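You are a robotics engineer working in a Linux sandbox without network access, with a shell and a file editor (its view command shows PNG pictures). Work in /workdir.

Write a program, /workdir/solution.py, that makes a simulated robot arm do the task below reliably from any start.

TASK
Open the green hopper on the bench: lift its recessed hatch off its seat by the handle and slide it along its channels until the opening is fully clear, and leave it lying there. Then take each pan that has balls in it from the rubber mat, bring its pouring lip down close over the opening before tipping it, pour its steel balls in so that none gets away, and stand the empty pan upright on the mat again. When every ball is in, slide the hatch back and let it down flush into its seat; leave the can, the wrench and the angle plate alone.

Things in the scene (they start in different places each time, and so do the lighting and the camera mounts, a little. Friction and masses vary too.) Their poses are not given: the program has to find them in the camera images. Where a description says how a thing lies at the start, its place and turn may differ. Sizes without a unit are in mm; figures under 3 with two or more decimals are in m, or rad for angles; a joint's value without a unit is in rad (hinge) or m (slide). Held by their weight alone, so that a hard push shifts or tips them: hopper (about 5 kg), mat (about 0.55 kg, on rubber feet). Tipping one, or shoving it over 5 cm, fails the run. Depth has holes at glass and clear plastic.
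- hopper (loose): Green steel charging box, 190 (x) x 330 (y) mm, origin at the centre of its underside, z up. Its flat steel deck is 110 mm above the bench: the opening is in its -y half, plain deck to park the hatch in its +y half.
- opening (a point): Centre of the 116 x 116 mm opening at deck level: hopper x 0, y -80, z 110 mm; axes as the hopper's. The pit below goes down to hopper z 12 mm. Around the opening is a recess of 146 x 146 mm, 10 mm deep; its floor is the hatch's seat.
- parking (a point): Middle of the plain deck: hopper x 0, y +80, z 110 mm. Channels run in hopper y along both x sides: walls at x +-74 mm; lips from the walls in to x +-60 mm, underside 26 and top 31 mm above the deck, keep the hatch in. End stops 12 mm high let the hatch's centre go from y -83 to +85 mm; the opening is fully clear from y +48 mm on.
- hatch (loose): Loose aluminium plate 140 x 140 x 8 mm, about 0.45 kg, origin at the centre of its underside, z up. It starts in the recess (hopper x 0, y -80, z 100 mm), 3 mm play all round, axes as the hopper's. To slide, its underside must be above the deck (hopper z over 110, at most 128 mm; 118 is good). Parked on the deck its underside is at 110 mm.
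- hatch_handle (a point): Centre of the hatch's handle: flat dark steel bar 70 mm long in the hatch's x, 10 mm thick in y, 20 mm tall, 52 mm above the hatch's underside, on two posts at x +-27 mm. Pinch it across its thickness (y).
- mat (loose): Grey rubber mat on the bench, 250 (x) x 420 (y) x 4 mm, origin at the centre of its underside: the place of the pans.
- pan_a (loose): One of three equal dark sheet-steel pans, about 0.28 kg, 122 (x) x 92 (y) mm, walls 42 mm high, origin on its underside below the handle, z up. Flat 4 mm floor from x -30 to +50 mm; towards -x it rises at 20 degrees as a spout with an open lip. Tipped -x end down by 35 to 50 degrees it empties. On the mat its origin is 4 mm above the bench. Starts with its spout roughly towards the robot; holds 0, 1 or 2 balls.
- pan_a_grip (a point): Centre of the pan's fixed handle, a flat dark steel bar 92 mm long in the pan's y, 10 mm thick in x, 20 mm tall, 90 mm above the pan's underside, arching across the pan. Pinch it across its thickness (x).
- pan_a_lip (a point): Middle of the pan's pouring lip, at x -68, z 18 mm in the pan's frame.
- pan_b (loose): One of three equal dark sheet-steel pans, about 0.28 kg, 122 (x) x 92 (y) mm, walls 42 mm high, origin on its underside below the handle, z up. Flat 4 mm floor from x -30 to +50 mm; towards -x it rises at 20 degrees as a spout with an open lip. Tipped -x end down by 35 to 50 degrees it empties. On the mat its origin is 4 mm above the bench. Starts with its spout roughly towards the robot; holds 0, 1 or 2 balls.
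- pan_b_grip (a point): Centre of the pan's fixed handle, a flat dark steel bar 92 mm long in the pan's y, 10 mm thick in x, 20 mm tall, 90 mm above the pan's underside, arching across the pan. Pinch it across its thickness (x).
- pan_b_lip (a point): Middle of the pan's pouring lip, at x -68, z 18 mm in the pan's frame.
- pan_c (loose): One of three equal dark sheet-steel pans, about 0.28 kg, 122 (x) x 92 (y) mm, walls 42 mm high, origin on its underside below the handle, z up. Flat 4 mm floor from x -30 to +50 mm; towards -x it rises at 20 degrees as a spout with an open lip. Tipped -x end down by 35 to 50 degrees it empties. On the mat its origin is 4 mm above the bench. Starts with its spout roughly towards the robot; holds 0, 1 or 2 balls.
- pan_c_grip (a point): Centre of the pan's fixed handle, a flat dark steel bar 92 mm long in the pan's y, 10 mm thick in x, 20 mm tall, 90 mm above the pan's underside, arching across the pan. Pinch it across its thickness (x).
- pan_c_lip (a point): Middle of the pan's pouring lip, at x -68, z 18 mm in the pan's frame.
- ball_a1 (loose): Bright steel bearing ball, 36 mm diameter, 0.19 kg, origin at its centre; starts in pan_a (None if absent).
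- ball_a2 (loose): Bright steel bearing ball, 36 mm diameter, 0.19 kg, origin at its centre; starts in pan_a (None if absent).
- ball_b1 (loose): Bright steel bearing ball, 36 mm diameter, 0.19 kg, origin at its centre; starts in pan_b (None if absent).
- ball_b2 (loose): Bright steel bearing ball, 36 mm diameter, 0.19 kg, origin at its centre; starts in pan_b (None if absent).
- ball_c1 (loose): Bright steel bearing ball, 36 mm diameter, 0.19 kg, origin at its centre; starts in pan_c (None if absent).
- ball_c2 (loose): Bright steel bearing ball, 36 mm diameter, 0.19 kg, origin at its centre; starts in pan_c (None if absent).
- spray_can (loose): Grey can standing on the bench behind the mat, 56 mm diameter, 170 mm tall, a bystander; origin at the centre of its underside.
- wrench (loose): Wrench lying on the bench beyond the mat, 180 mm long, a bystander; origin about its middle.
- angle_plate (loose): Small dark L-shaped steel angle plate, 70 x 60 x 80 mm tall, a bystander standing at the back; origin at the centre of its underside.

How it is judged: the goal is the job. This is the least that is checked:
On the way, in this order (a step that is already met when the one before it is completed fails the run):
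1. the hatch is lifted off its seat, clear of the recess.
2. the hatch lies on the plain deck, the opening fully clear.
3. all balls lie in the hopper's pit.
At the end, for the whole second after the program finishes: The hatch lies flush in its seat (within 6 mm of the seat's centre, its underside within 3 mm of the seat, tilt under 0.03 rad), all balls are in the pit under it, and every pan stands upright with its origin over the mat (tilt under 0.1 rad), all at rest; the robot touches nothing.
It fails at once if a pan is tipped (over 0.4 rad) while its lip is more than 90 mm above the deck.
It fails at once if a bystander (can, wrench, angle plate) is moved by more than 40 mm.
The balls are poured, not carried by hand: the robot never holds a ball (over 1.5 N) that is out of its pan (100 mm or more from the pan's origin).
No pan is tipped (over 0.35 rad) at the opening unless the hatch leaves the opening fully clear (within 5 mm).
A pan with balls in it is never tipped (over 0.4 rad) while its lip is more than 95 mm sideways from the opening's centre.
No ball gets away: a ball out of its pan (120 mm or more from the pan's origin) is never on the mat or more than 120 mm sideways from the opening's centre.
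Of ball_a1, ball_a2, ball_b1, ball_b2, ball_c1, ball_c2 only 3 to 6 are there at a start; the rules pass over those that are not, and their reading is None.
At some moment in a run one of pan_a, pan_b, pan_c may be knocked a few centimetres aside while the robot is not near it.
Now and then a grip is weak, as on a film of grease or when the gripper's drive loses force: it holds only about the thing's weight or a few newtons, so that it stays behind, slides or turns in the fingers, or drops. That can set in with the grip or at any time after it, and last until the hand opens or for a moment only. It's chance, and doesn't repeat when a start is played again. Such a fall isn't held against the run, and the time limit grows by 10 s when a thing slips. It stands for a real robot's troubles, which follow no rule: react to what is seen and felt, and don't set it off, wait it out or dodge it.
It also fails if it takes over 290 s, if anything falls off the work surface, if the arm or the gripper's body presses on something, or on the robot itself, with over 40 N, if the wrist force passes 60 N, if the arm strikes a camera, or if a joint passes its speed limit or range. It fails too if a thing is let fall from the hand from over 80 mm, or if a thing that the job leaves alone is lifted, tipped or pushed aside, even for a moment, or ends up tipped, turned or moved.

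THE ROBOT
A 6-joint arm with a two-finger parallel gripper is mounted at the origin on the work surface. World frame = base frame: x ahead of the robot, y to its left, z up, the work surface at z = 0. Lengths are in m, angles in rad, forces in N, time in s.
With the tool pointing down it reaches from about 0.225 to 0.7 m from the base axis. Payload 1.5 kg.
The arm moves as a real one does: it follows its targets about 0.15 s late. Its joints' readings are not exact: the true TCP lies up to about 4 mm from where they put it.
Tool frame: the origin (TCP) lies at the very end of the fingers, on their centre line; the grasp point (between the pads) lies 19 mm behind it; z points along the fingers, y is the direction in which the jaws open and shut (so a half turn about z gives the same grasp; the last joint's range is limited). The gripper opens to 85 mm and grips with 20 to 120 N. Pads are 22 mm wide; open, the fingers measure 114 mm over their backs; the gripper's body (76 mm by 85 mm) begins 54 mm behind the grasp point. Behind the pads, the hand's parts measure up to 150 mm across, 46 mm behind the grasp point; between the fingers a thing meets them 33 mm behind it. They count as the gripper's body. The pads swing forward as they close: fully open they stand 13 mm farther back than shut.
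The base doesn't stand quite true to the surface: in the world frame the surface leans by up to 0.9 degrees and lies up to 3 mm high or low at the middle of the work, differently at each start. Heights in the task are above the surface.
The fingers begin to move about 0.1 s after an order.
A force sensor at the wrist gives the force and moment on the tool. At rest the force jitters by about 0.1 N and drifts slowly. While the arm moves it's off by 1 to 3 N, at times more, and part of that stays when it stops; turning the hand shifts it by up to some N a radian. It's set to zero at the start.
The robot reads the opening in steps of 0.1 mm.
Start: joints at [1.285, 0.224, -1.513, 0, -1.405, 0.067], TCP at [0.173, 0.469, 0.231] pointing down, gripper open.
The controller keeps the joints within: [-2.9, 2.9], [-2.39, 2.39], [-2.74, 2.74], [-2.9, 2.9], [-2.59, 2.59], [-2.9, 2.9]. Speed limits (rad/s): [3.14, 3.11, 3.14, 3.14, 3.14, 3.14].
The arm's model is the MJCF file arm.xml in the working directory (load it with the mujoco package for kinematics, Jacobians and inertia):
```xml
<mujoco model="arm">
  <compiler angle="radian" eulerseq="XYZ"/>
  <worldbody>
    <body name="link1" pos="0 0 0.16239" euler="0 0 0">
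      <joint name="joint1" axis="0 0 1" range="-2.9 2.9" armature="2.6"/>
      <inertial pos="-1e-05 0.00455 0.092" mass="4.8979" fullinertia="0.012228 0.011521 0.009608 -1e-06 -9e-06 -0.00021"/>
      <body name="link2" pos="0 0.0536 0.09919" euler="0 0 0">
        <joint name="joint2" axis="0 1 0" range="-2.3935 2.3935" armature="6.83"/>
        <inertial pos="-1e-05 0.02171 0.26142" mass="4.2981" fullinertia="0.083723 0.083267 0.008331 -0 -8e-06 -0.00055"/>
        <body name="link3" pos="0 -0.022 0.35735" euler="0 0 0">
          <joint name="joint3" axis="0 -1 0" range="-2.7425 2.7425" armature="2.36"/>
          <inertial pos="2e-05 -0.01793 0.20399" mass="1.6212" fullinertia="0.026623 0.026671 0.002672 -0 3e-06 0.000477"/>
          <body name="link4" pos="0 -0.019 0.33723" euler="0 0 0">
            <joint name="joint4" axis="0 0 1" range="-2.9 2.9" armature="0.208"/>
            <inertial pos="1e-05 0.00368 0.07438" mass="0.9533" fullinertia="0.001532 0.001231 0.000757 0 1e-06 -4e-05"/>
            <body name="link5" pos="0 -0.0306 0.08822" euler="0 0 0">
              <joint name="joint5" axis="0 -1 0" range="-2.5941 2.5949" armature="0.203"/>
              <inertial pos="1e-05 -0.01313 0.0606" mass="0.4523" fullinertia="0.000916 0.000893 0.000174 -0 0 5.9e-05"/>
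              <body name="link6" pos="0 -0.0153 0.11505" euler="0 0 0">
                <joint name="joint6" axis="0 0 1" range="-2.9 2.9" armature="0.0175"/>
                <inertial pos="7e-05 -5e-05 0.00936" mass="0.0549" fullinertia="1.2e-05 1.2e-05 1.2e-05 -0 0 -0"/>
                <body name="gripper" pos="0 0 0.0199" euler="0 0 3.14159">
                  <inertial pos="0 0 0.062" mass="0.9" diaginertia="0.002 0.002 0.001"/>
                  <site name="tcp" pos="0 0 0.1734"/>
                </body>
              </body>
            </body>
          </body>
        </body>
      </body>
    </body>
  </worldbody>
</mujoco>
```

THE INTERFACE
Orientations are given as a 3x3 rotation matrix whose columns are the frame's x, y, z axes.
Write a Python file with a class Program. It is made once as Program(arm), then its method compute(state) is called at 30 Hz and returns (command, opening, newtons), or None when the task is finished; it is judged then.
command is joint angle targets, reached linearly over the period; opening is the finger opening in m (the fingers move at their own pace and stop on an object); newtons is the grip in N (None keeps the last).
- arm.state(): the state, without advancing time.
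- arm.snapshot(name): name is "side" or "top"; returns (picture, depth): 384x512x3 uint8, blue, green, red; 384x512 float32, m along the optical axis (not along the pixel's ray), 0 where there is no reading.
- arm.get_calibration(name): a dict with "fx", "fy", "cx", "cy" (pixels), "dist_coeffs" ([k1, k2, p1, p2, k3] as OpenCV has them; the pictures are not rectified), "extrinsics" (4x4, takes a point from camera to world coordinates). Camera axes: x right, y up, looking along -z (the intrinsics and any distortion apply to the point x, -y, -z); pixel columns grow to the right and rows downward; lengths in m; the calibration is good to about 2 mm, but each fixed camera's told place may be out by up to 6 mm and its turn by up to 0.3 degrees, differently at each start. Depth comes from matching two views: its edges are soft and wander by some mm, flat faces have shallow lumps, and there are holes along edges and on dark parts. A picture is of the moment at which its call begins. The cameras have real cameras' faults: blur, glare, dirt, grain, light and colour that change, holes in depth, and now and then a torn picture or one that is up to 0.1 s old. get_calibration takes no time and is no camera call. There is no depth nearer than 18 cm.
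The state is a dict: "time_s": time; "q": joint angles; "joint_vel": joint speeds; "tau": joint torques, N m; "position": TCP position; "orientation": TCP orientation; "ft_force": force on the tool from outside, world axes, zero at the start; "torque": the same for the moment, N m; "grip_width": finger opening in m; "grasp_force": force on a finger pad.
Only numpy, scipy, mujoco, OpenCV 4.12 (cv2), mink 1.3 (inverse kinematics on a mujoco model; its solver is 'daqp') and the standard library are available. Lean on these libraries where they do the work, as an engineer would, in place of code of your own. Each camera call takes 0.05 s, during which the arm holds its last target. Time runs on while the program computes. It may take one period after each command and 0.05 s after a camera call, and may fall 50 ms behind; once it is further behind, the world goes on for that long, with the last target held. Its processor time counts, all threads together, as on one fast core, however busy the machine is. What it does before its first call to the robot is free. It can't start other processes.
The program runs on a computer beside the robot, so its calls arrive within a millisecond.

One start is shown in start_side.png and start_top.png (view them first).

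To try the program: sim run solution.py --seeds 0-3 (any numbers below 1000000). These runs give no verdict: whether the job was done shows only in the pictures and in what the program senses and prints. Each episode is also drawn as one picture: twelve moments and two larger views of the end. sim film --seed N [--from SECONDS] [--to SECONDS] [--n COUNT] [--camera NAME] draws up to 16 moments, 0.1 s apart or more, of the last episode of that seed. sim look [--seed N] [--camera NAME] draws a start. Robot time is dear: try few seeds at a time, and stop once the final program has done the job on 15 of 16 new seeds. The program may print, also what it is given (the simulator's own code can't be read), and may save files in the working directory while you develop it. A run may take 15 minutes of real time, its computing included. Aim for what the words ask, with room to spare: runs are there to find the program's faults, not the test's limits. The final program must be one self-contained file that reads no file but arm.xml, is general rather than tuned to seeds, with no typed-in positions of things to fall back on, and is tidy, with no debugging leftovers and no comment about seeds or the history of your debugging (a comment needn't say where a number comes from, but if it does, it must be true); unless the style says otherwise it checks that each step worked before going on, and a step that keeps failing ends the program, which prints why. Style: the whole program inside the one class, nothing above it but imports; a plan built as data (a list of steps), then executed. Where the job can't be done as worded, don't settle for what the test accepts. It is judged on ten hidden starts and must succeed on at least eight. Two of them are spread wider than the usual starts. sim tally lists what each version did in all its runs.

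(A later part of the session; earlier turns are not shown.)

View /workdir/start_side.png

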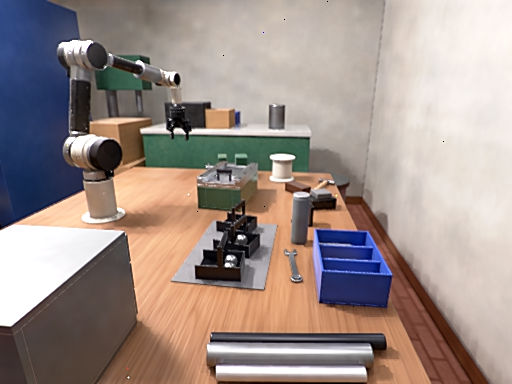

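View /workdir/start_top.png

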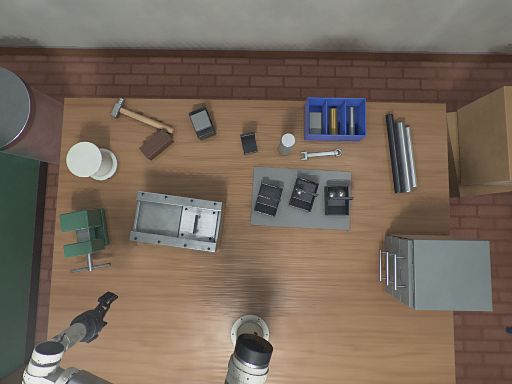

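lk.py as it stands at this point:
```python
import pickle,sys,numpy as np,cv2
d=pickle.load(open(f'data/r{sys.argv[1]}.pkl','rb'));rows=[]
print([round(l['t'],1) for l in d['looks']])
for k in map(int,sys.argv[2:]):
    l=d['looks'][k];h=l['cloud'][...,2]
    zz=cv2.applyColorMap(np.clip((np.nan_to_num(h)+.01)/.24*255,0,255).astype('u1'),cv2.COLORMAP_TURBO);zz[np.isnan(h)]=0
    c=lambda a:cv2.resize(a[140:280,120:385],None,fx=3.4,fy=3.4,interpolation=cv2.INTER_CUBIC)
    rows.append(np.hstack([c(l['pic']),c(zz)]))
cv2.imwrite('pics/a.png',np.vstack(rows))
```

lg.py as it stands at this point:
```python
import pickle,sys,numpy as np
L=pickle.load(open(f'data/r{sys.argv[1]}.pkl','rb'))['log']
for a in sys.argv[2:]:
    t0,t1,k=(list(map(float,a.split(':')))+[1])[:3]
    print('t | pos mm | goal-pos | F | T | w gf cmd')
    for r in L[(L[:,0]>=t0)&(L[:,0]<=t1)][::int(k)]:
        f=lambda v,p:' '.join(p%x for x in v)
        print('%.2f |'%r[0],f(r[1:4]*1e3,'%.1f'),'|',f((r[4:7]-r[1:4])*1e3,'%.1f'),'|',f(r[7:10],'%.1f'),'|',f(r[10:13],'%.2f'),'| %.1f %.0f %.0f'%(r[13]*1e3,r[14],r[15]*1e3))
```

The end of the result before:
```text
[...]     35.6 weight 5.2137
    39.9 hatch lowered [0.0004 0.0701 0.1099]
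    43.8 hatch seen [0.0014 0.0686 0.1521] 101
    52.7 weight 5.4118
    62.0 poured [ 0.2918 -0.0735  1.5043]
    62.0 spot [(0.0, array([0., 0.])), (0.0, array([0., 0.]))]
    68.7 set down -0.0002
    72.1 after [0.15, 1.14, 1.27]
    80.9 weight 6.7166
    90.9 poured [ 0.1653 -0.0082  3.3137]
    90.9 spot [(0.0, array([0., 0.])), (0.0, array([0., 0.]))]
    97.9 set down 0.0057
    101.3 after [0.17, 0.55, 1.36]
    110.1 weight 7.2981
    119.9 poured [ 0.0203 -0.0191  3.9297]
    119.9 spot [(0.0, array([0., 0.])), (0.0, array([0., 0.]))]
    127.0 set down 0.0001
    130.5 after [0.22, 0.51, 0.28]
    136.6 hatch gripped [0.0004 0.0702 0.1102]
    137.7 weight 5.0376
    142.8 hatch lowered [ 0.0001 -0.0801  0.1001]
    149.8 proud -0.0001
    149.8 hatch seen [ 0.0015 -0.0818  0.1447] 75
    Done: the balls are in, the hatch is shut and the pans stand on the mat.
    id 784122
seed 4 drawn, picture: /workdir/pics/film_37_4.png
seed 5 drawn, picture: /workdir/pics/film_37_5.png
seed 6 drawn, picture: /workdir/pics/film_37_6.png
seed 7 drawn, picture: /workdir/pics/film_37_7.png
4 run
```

```bash
cd /workdir; sim film --seed 5 --from 56.2 --to 62.2 --n 6 --camera side; python lk.py 53765 0 2 5 7; python lg.py 784122 78.4:91:5
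```

View /workdir/pics/a.png

```bash
cd /workdir; sleep 1; ls -t pics | head -3
```

```text
picture: /workdir/pics/part_1_5.png
[0.3, 43.4, 45.1, 47.0, 48.5, 75.9, 77.3, 105.6, 125.1, 127.0, 127.8]
t | pos mm | goal-pos | F | T | w gf cmd
78.42 | 540.5 -249.0 73.1 | -0.1 -0.0 -0.1 | -1.3 -0.7 0.9 | -0.16 0.21 -0.01 | 16.0 1 13
78.59 | 540.3 -249.0 72.7 | 0.1 -0.1 0.3 | -1.4 -0.7 1.0 | -0.20 0.25 -0.01 | 11.9 1 8
78.76 | 540.4 -249.0 72.7 | 0.0 -0.1 0.3 | -2.1 0.5 6.7 | 0.03 0.68 0.00 | 9.1 65 0
78.92 | 540.4 -249.0 72.8 | 0.0 -0.1 0.2 | -1.8 0.7 7.9 | 0.01 0.66 0.00 | 8.8 78 0
79.09 | 540.4 -249.0 72.8 | 0.0 -0.1 0.2 | -1.9 0.7 7.9 | 0.03 0.68 0.00 | 8.8 78 0
79.26 | 540.4 -249.0 72.8 | 0.0 -0.1 0.2 | -2.0 0.8 8.0 | 0.04 0.67 0.02 | 8.8 78 0
79.42 | 540.4 -249.0 72.8 | 0.0 -0.1 0.4 | -2.2 0.6 8.0 | 0.03 0.68 -0.00 | 8.8 78 0
79.59 | 540.4 -249.0 72.8 | 0.0 -0.1 1.8 | -2.0 0.7 7.8 | 0.02 0.67 0.01 | 8.8 78 0
79.76 | 540.4 -249.0 72.8 | 0.0 -0.1 4.7 | -1.9 0.6 8.0 | 0.02 0.68 0.01 | 8.8 78 0
79.92 | 540.3 -249.0 72.8 | 0.1 -0.1 8.3 | 1.8 -1.1 5.8 | -0.28 -0.02 -0.00 | 8.8 78 0
80.09 | 537.7 -247.7 73.4 | 2.7 -1.3 11.0 | -0.5 0.3 -6.9 | -0.06 0.14 0.01 | 8.8 78 0
80.26 | 537.8 -247.6 79.3 | 2.6 -1.5 7.2 | -0.1 0.4 -4.8 | 0.02 0.05 0.00 | 8.8 74 0
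80.42 | 539.8 -248.3 84.7 | 0.5 -0.7 2.3 | 0.1 0.2 -6.1 | -0.12 0.10 0.01 | 8.4 85 0
80.59 | 540.2 -248.5 86.2 | 0.2 -0.6 0.8 | 0.0 -0.4 -6.4 | -0.07 0.10 0.01 | 8.4 85 0
80.76 | 540.4 -248.5 86.6 | -0.0 -0.5 0.4 | 0.0 -0.1 -6.4 | -0.07 0.09 0.01 | 8.4 85 0
80.92 | 540.5 -248.6 86.8 | -0.1 -0.5 0.4 | -0.1 0.0 -6.8 | -0.07 0.08 0.01 | 8.4 85 0
81.09 | 540.4 -248.5 87.4 | 0.2 -0.5 7.0 | 0.1 0.1 -7.0 | -0.05 0.04 0.02 | 8.4 85 0
81.26 | 540.1 -248.6 94.9 | 1.3 -0.1 21.2 | -0.4 0.7 -7.4 | -0.08 0.07 -0.01 | 8.4 85 0
81.42 | 541.1 -248.8 116.7 | 1.5 0.5 33.1 | -0.3 -0.5 -6.8 | -0.07 0.02 -0.00 | 8.4 85 0
81.59 | 542.7 -248.4 149.6 | 1.2 0.6 37.1 | 0.5 0.5 -7.2 | -0.05 -0.02 -0.01 | 8.4 85 0
81.76 | 544.4 -248.1 185.8 | 0.5 0.6 30.4 | 0.1 0.3 -5.5 | -0.04 -0.02 -0.01 | 8.4 86 0
81.92 | 545.7 -247.8 215.6 | -0.2 0.5 16.2 | 0.1 0.4 -5.9 | -0.03 -0.02 -0.01 | 8.4 85 0
82.09 | 546.5 -247.5 233.1 | -0.9 0.2 1.7 | 0.5 0.1 -5.8 | -0.05 0.01 0.01 | 8.4 85 0
82.26 | 545.7 -247.3 237.1 | 0.0 0.9 -2.3 | -0.1 -0.4 -6.4 | -0.04 -0.03 0.00 | 8.4 85 0
82.42 | 545.6 -246.2 236.1 | 0.7 5.2 -1.4 | -0.4 -0.3 -6.9 | -0.06 -0.01 0.02 | 8.4 85 0
82.59 | 546.9 -242.0 235.9 | 0.8 13.4 -1.2 | -0.6 -0.1 -6.6 | -0.09 -0.02 0.01 | 8.4 85 0
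82.76 | 549.7 -231.4 234.8 | 0.1 22.6 -0.1 | -0.3 -1.0 -5.9 | -0.10 -0.06 0.01 | 8.4 85 0
82.92 | 551.6 -211.6 233.9 | 0.6 29.5 0.9 | 0.1 -0.7 -5.9 | -0.09 -0.02 -0.00 | 8.4 85 0
83.09 | 553.8 -185.3 234.0 | 1.0 34.4 0.8 | 0.1 -0.4 -5.9 | -0.10 -0.06 0.00 | 8.4 85 0
83.26 | 554.5 -153.7 234.2 | 2.7 36.5 0.6 | -1.3 0.1 -6.4 | -0.06 0.05 0.02 | 8.4 85 0
83.42 | 557.2 -120.4 234.2 | 2.1 36.3 0.6 | 0.2 -0.4 -6.4 | -0.07 -0.01 -0.02 | 8.4 85 0
83.59 | 559.3 -87.6 234.3 | 1.6 33.1 0.5 | 0.0 -0.0 -7.1 | -0.07 0.02 -0.00 | 8.4 85 0
83.76 | 561.0 -57.9 234.4 | 1.2 27.2 0.4 | 0.8 -0.5 -7.3 | -0.03 0.05 0.00 | 8.4 85 0
83.92 | 562.2 -34.0 234.5 | 0.8 19.5 0.3 | -0.8 -0.2 -6.1 | -0.01 0.06 -0.02 | 8.4 85 0
84.09 | 563.0 -17.4 234.5 | 0.4 11.5 0.2 | -0.0 -0.5 -6.0 | 0.01 0.06 0.01 | 8.4 85 0
84.26 | 563.5 -8.4 234.6 | 0.0 4.9 0.2 | -0.5 0.2 -6.2 | -0.02 0.09 0.00 | 8.4 85 0
84.42 | 563.8 -4.8 234.4 | -0.3 1.4 0.4 | 0.3 -0.4 -6.3 | -0.03 0.05 -0.00 | 8.4 85 0
84.59 | 563.5 -4.1 234.7 | -0.0 0.7 0.0 | -0.3 -0.2 -6.4 | -0.07 0.09 -0.01 | 8.4 85 0
84.76 | 563.6 -3.9 234.7 | -0.0 0.4 -2.4 | -0.4 -0.2 -6.2 | -0.05 0.10 0.00 | 8.4 85 0
84.92 | 563.7 -3.8 232.4 | -0.1 0.3 -8.1 | -0.2 -0.6 -6.1 | -0.06 0.09 -0.02 | 8.4 85 0
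85.09 | 563.7 -3.7 226.3 | -0.2 0.3 -12.6 | 0.2 -1.0 -6.2 | -0.12 0.11 -0.02 | 8.4 85 0
85.26 | 563.8 -3.4 216.7 | -0.2 -0.0 -11.0 | 0.6 -0.1 -6.1 | -0.07 0.07 -0.01 | 8.4 85 0
85.42 | 563.4 -3.2 206.9 | 0.2 -0.2 -3.5 | -0.3 -0.7 -6.1 | -0.07 0.08 -0.00 | 8.4 85 0
85.59 | 563.5 -3.3 204.0 | 0.0 -0.1 -0.6 | -0.1 -0.3 -6.1 | -0.07 0.07 0.01 | 8.4 85 0
85.76 | 563.7 -3.3 203.7 | -0.1 -0.1 -0.3 | -0.2 -0.4 -6.3 | -0.07 0.08 -0.00 | 8.4 85 0
85.92 | 563.6 -3.3 203.5 | -0.1 -0.1 -0.2 | 0.1 -0.3 -6.3 | -0.06 0.09 -0.01 | 8.4 85 0
86.09 | 563.6 -2.8 203.3 | 0.0 -0.1 -0.3 | -0.4 -0.5 -6.3 | -0.11 0.10 -0.01 | 8.4 85 0
86.26 | 563.6 -2.0 203.0 | 0.1 0.3 -0.7 | -0.3 -0.7 -6.5 | -0.08 0.09 -0.02 | 8.4 85 0
86.42 | 563.7 -1.3 202.3 | 0.3 1.7 -1.2 | -0.1 -0.7 -6.5 | 0.01 0.07 -0.02 | 8.4 85 0
86.59 | 564.2 0.7 201.3 | 0.2 2.9 2.3 | -0.2 -0.7 -6.9 | 0.09 0.07 0.01 | 8.4 85 0
86.76 | 564.2 3.9 200.6 | 0.7 4.0 5.8 | -0.2 -0.9 -6.5 | 0.19 0.03 -0.01 | 8.4 85 0
86.92 | 563.6 8.2 202.3 | 1.9 5.3 7.0 | -0.7 -0.8 -6.3 | 0.27 0.05 -0.01 | 8.4 85 0
87.09 | 564.4 13.7 205.4 | 1.9 6.2 6.4 | -0.5 -1.3 -6.1 | 0.32 0.03 -0.02 | 8.4 85 0
87.26 | 565.2 20.4 207.8 | 1.8 6.6 6.0 | 0.2 -0.5 -6.6 | 0.50 0.00 -0.01 | 8.4 85 0
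87.42 | 566.6 27.2 210.7 | 1.3 6.9 4.4 | 0.1 -0.6 -2.5 | 0.50 -0.03 0.00 | 8.4 86 0
87.59 | 567.6 34.5 211.9 | 1.1 6.4 3.6 | -0.4 0.4 -2.4 | 0.60 -0.04 0.01 | 8.4 86 0
87.76 | 568.5 41.3 212.3 | 0.9 5.5 3.2 | 0.3 -0.4 -2.7 | 0.70 -0.06 0.01 | 8.4 86 0
87.92 | 569.2 47.3 212.4 | 0.8 4.3 2.8 | 0.1 -0.2 -2.8 | 0.79 -0.07 -0.01 | 8.4 86 0
88.09 | 569.9 51.7 213.6 | 0.4 3.1 1.1 | -0.2 -0.1 -2.7 | 0.85 -0.08 0.02 | 8.4 86 0
88.26 | 570.4 54.8 213.9 | 0.2 1.9 0.6 | -0.1 -0.3 -2.6 | 0.89 -0.06 0.00 | 8.4 86 0
88.42 | 570.6 56.6 214.0 | 0.0 0.8 0.3 | -0.1 -0.6 -2.6 | 0.89 -0.08 -0.00 | 8.4 86 0
88.59 | 570.6 57.3 214.2 | -0.0 0.2 0.1 | -0.0 -0.4 -2.6 | 0.91 -0.08 -0.00 | 8.4 86 0
88.76 | 570.6 57.3 214.4 | -0.0 0.1 -0.1 | 0.2 -0.6 -2.7 | 0.89 -0.08 0.01 | 8.4 86 0
88.92 | 570.6 57.4 214.4 | -0.0 0.1 -0.1 | -0.1 -0.7 -2.7 | 0.90 -0.08 -0.01 | 8.4 86 0
89.09 | 570.6 57.4 214.4 | -0.0 0.0 -0.0 | 0.1 -0.6 -2.6 | 0.90 -0.09 -0.01 | 8.4 86 0
89.26 | 570.6 57.4 214.4 | -0.1 -1.0 0.4 | -0.1 -0.5 -2.6 | 0.91 -0.09 0.00 | 8.4 86 0
89.42 | 570.6 57.9 214.5 | -0.7 -7.2 2.5 | -0.3 -0.0 -3.0 | 0.91 -0.06 -0.01 | 8.4 86 0
89.59 | 570.1 52.9 216.1 | -1.6 -13.3 4.4 | -0.6 0.1 -2.1 | 0.86 -0.07 -0.01 | 8.4 86 0
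89.76 | 568.8 41.5 219.6 | -1.9 -15.9 3.0 | 0.2 0.7 -2.3 | 0.71 -0.05 -0.00 | 8.4 86 0
89.92 | 566.9 27.2 222.1 | -1.5 -15.0 0.1 | 0.7 -0.0 -2.7 | 0.49 -0.03 0.00 | 8.4 86 0
90.09 | 565.0 13.7 222.5 | -0.7 -10.8 -2.4 | -0.2 -0.4 -2.4 | 0.24 0.00 0.00 | 8.4 86 0
90.26 | 563.9 3.6 221.0 | -0.2 -5.6 0.7 | -0.9 -0.5 -2.8 | 0.04 0.01 -0.00 | 8.4 86 0
90.42 | 563.2 -2.1 222.2 | 0.3 -1.3 1.2 | 0.4 -0.5 -2.7 | -0.09 0.03 -0.01 | 8.4 86 0
90.59 | 562.9 -3.3 223.1 | 0.6 -0.1 0.3 | -0.3 -0.5 -2.5 | -0.11 0.08 -0.01 | 8.4 86 0
90.76 | 563.5 -3.0 223.5 | 0.0 -0.5 -0.1 | 0.1 -0.6 -2.8 | -0.11 0.05 -0.00 | 8.4 86 0
90.92 | 563.7 -3.0 223.7 | -0.2 -0.4 -0.0 | -0.2 -0.4 -2.9 | -0.12 0.04 -0.01 | 8.4 86 0
```

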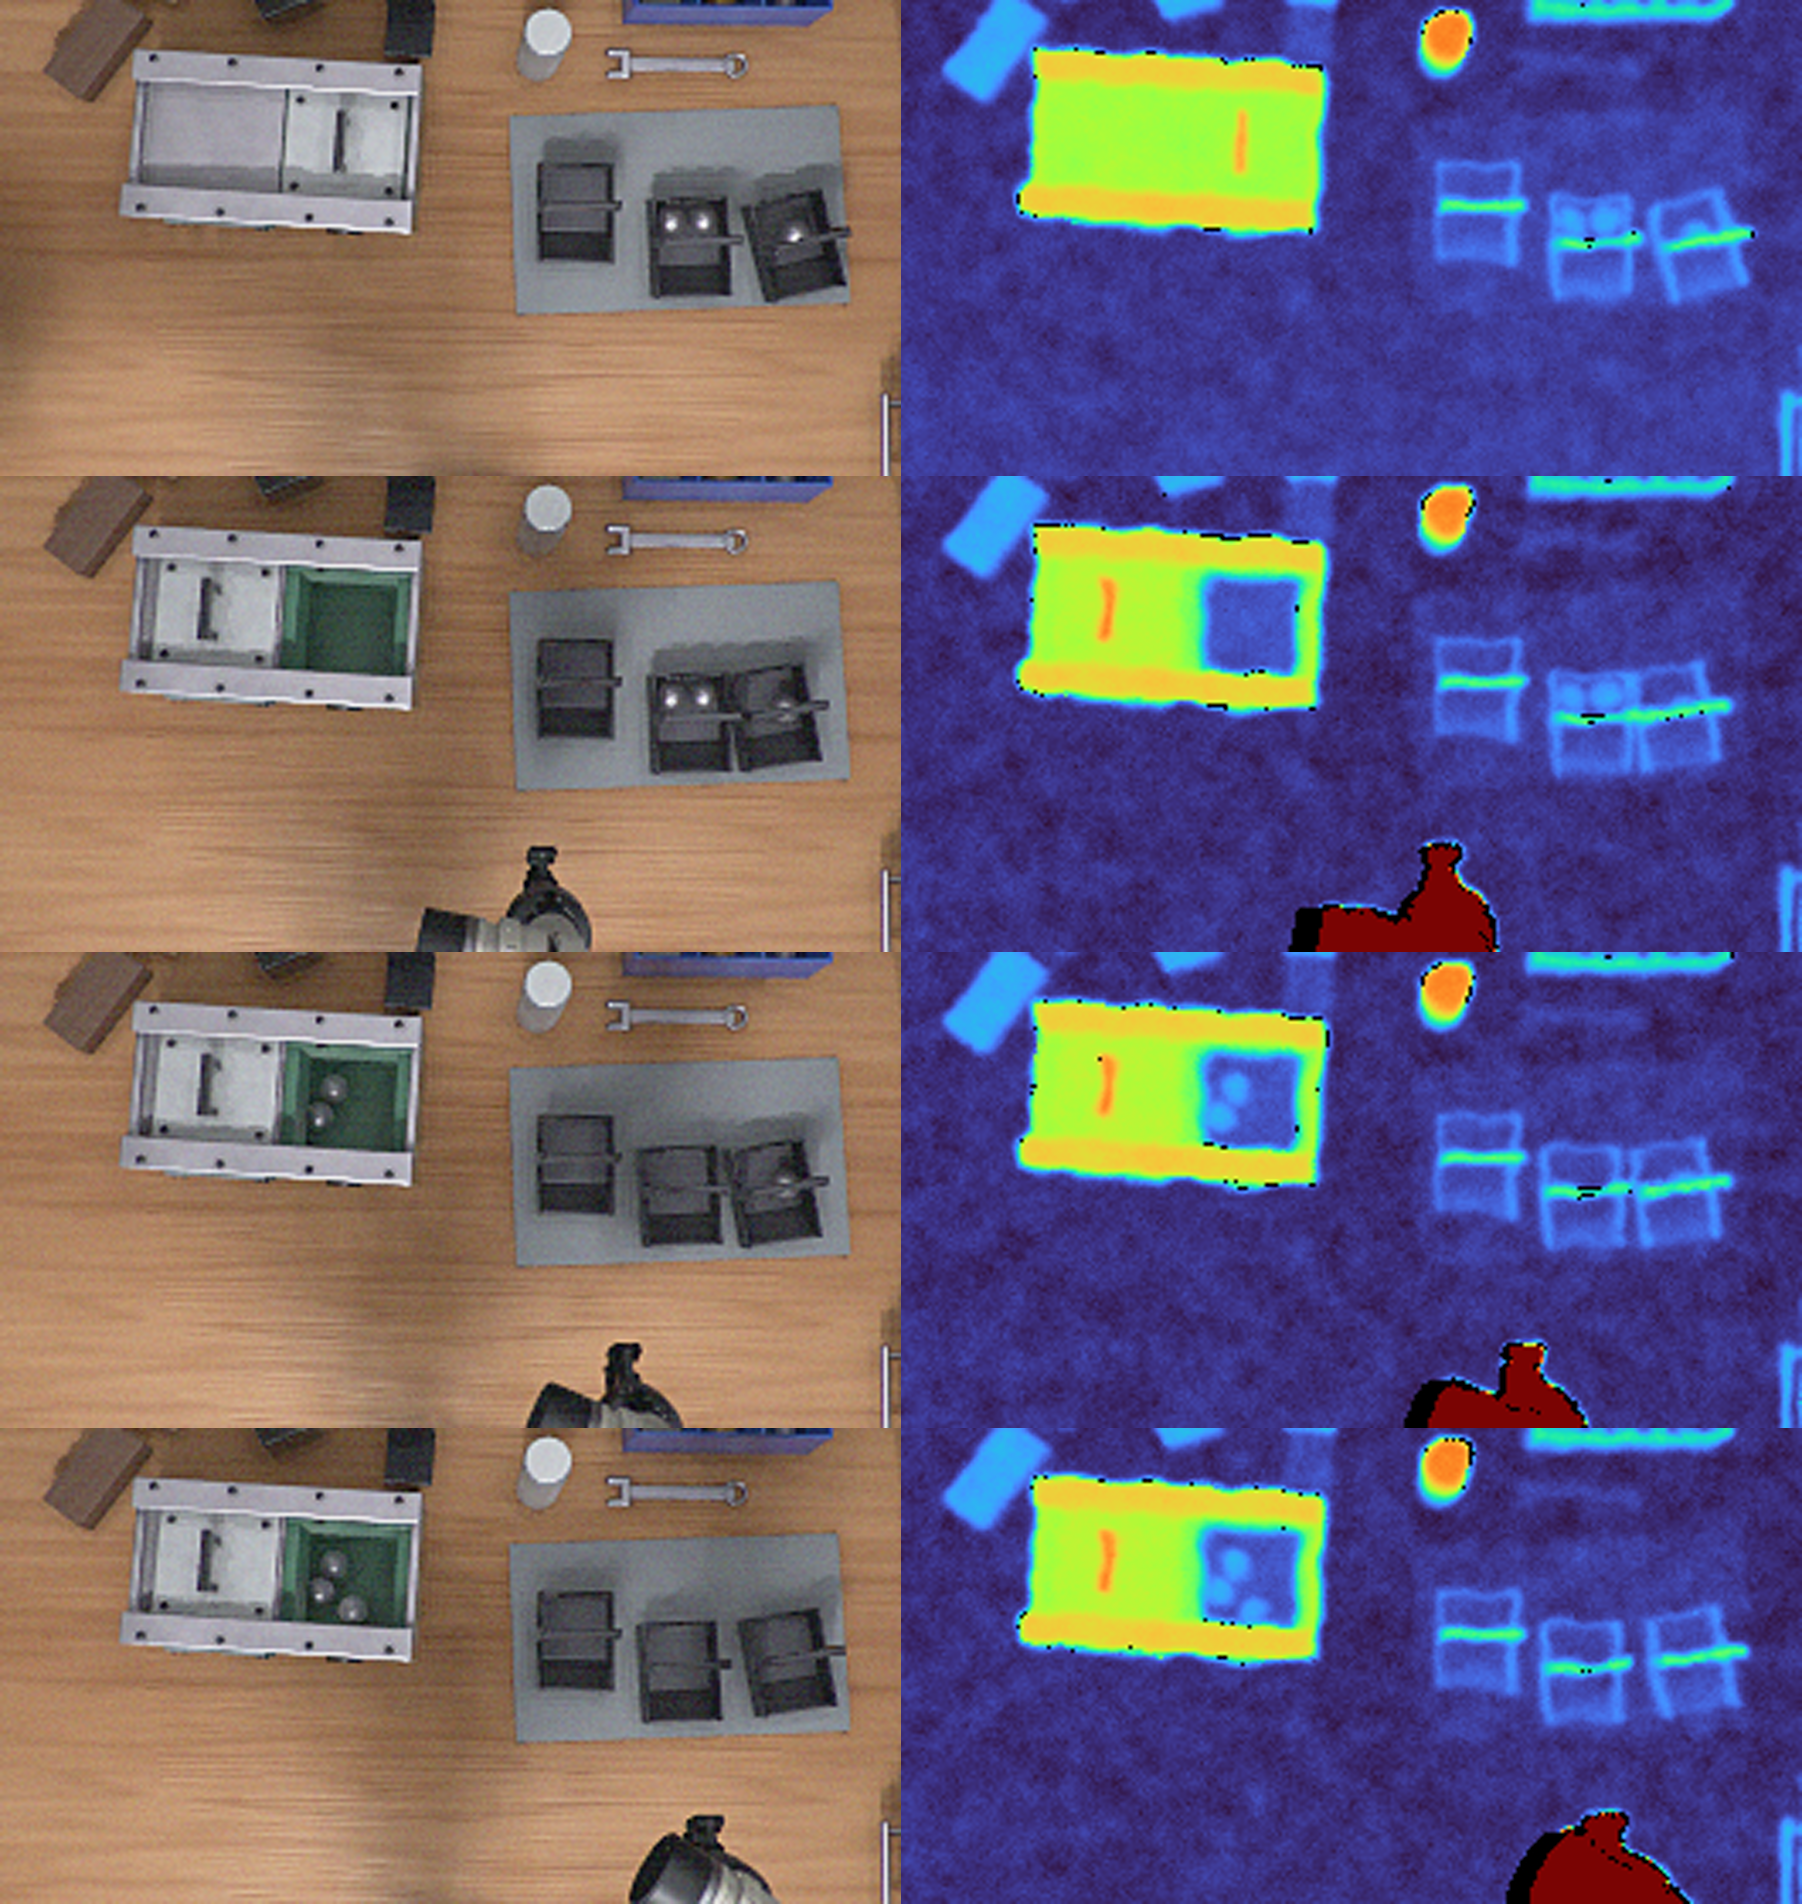

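```text
a.png
part_1_5.png
film_37_7.png
```

View /workdir/pics/part_1_5.png

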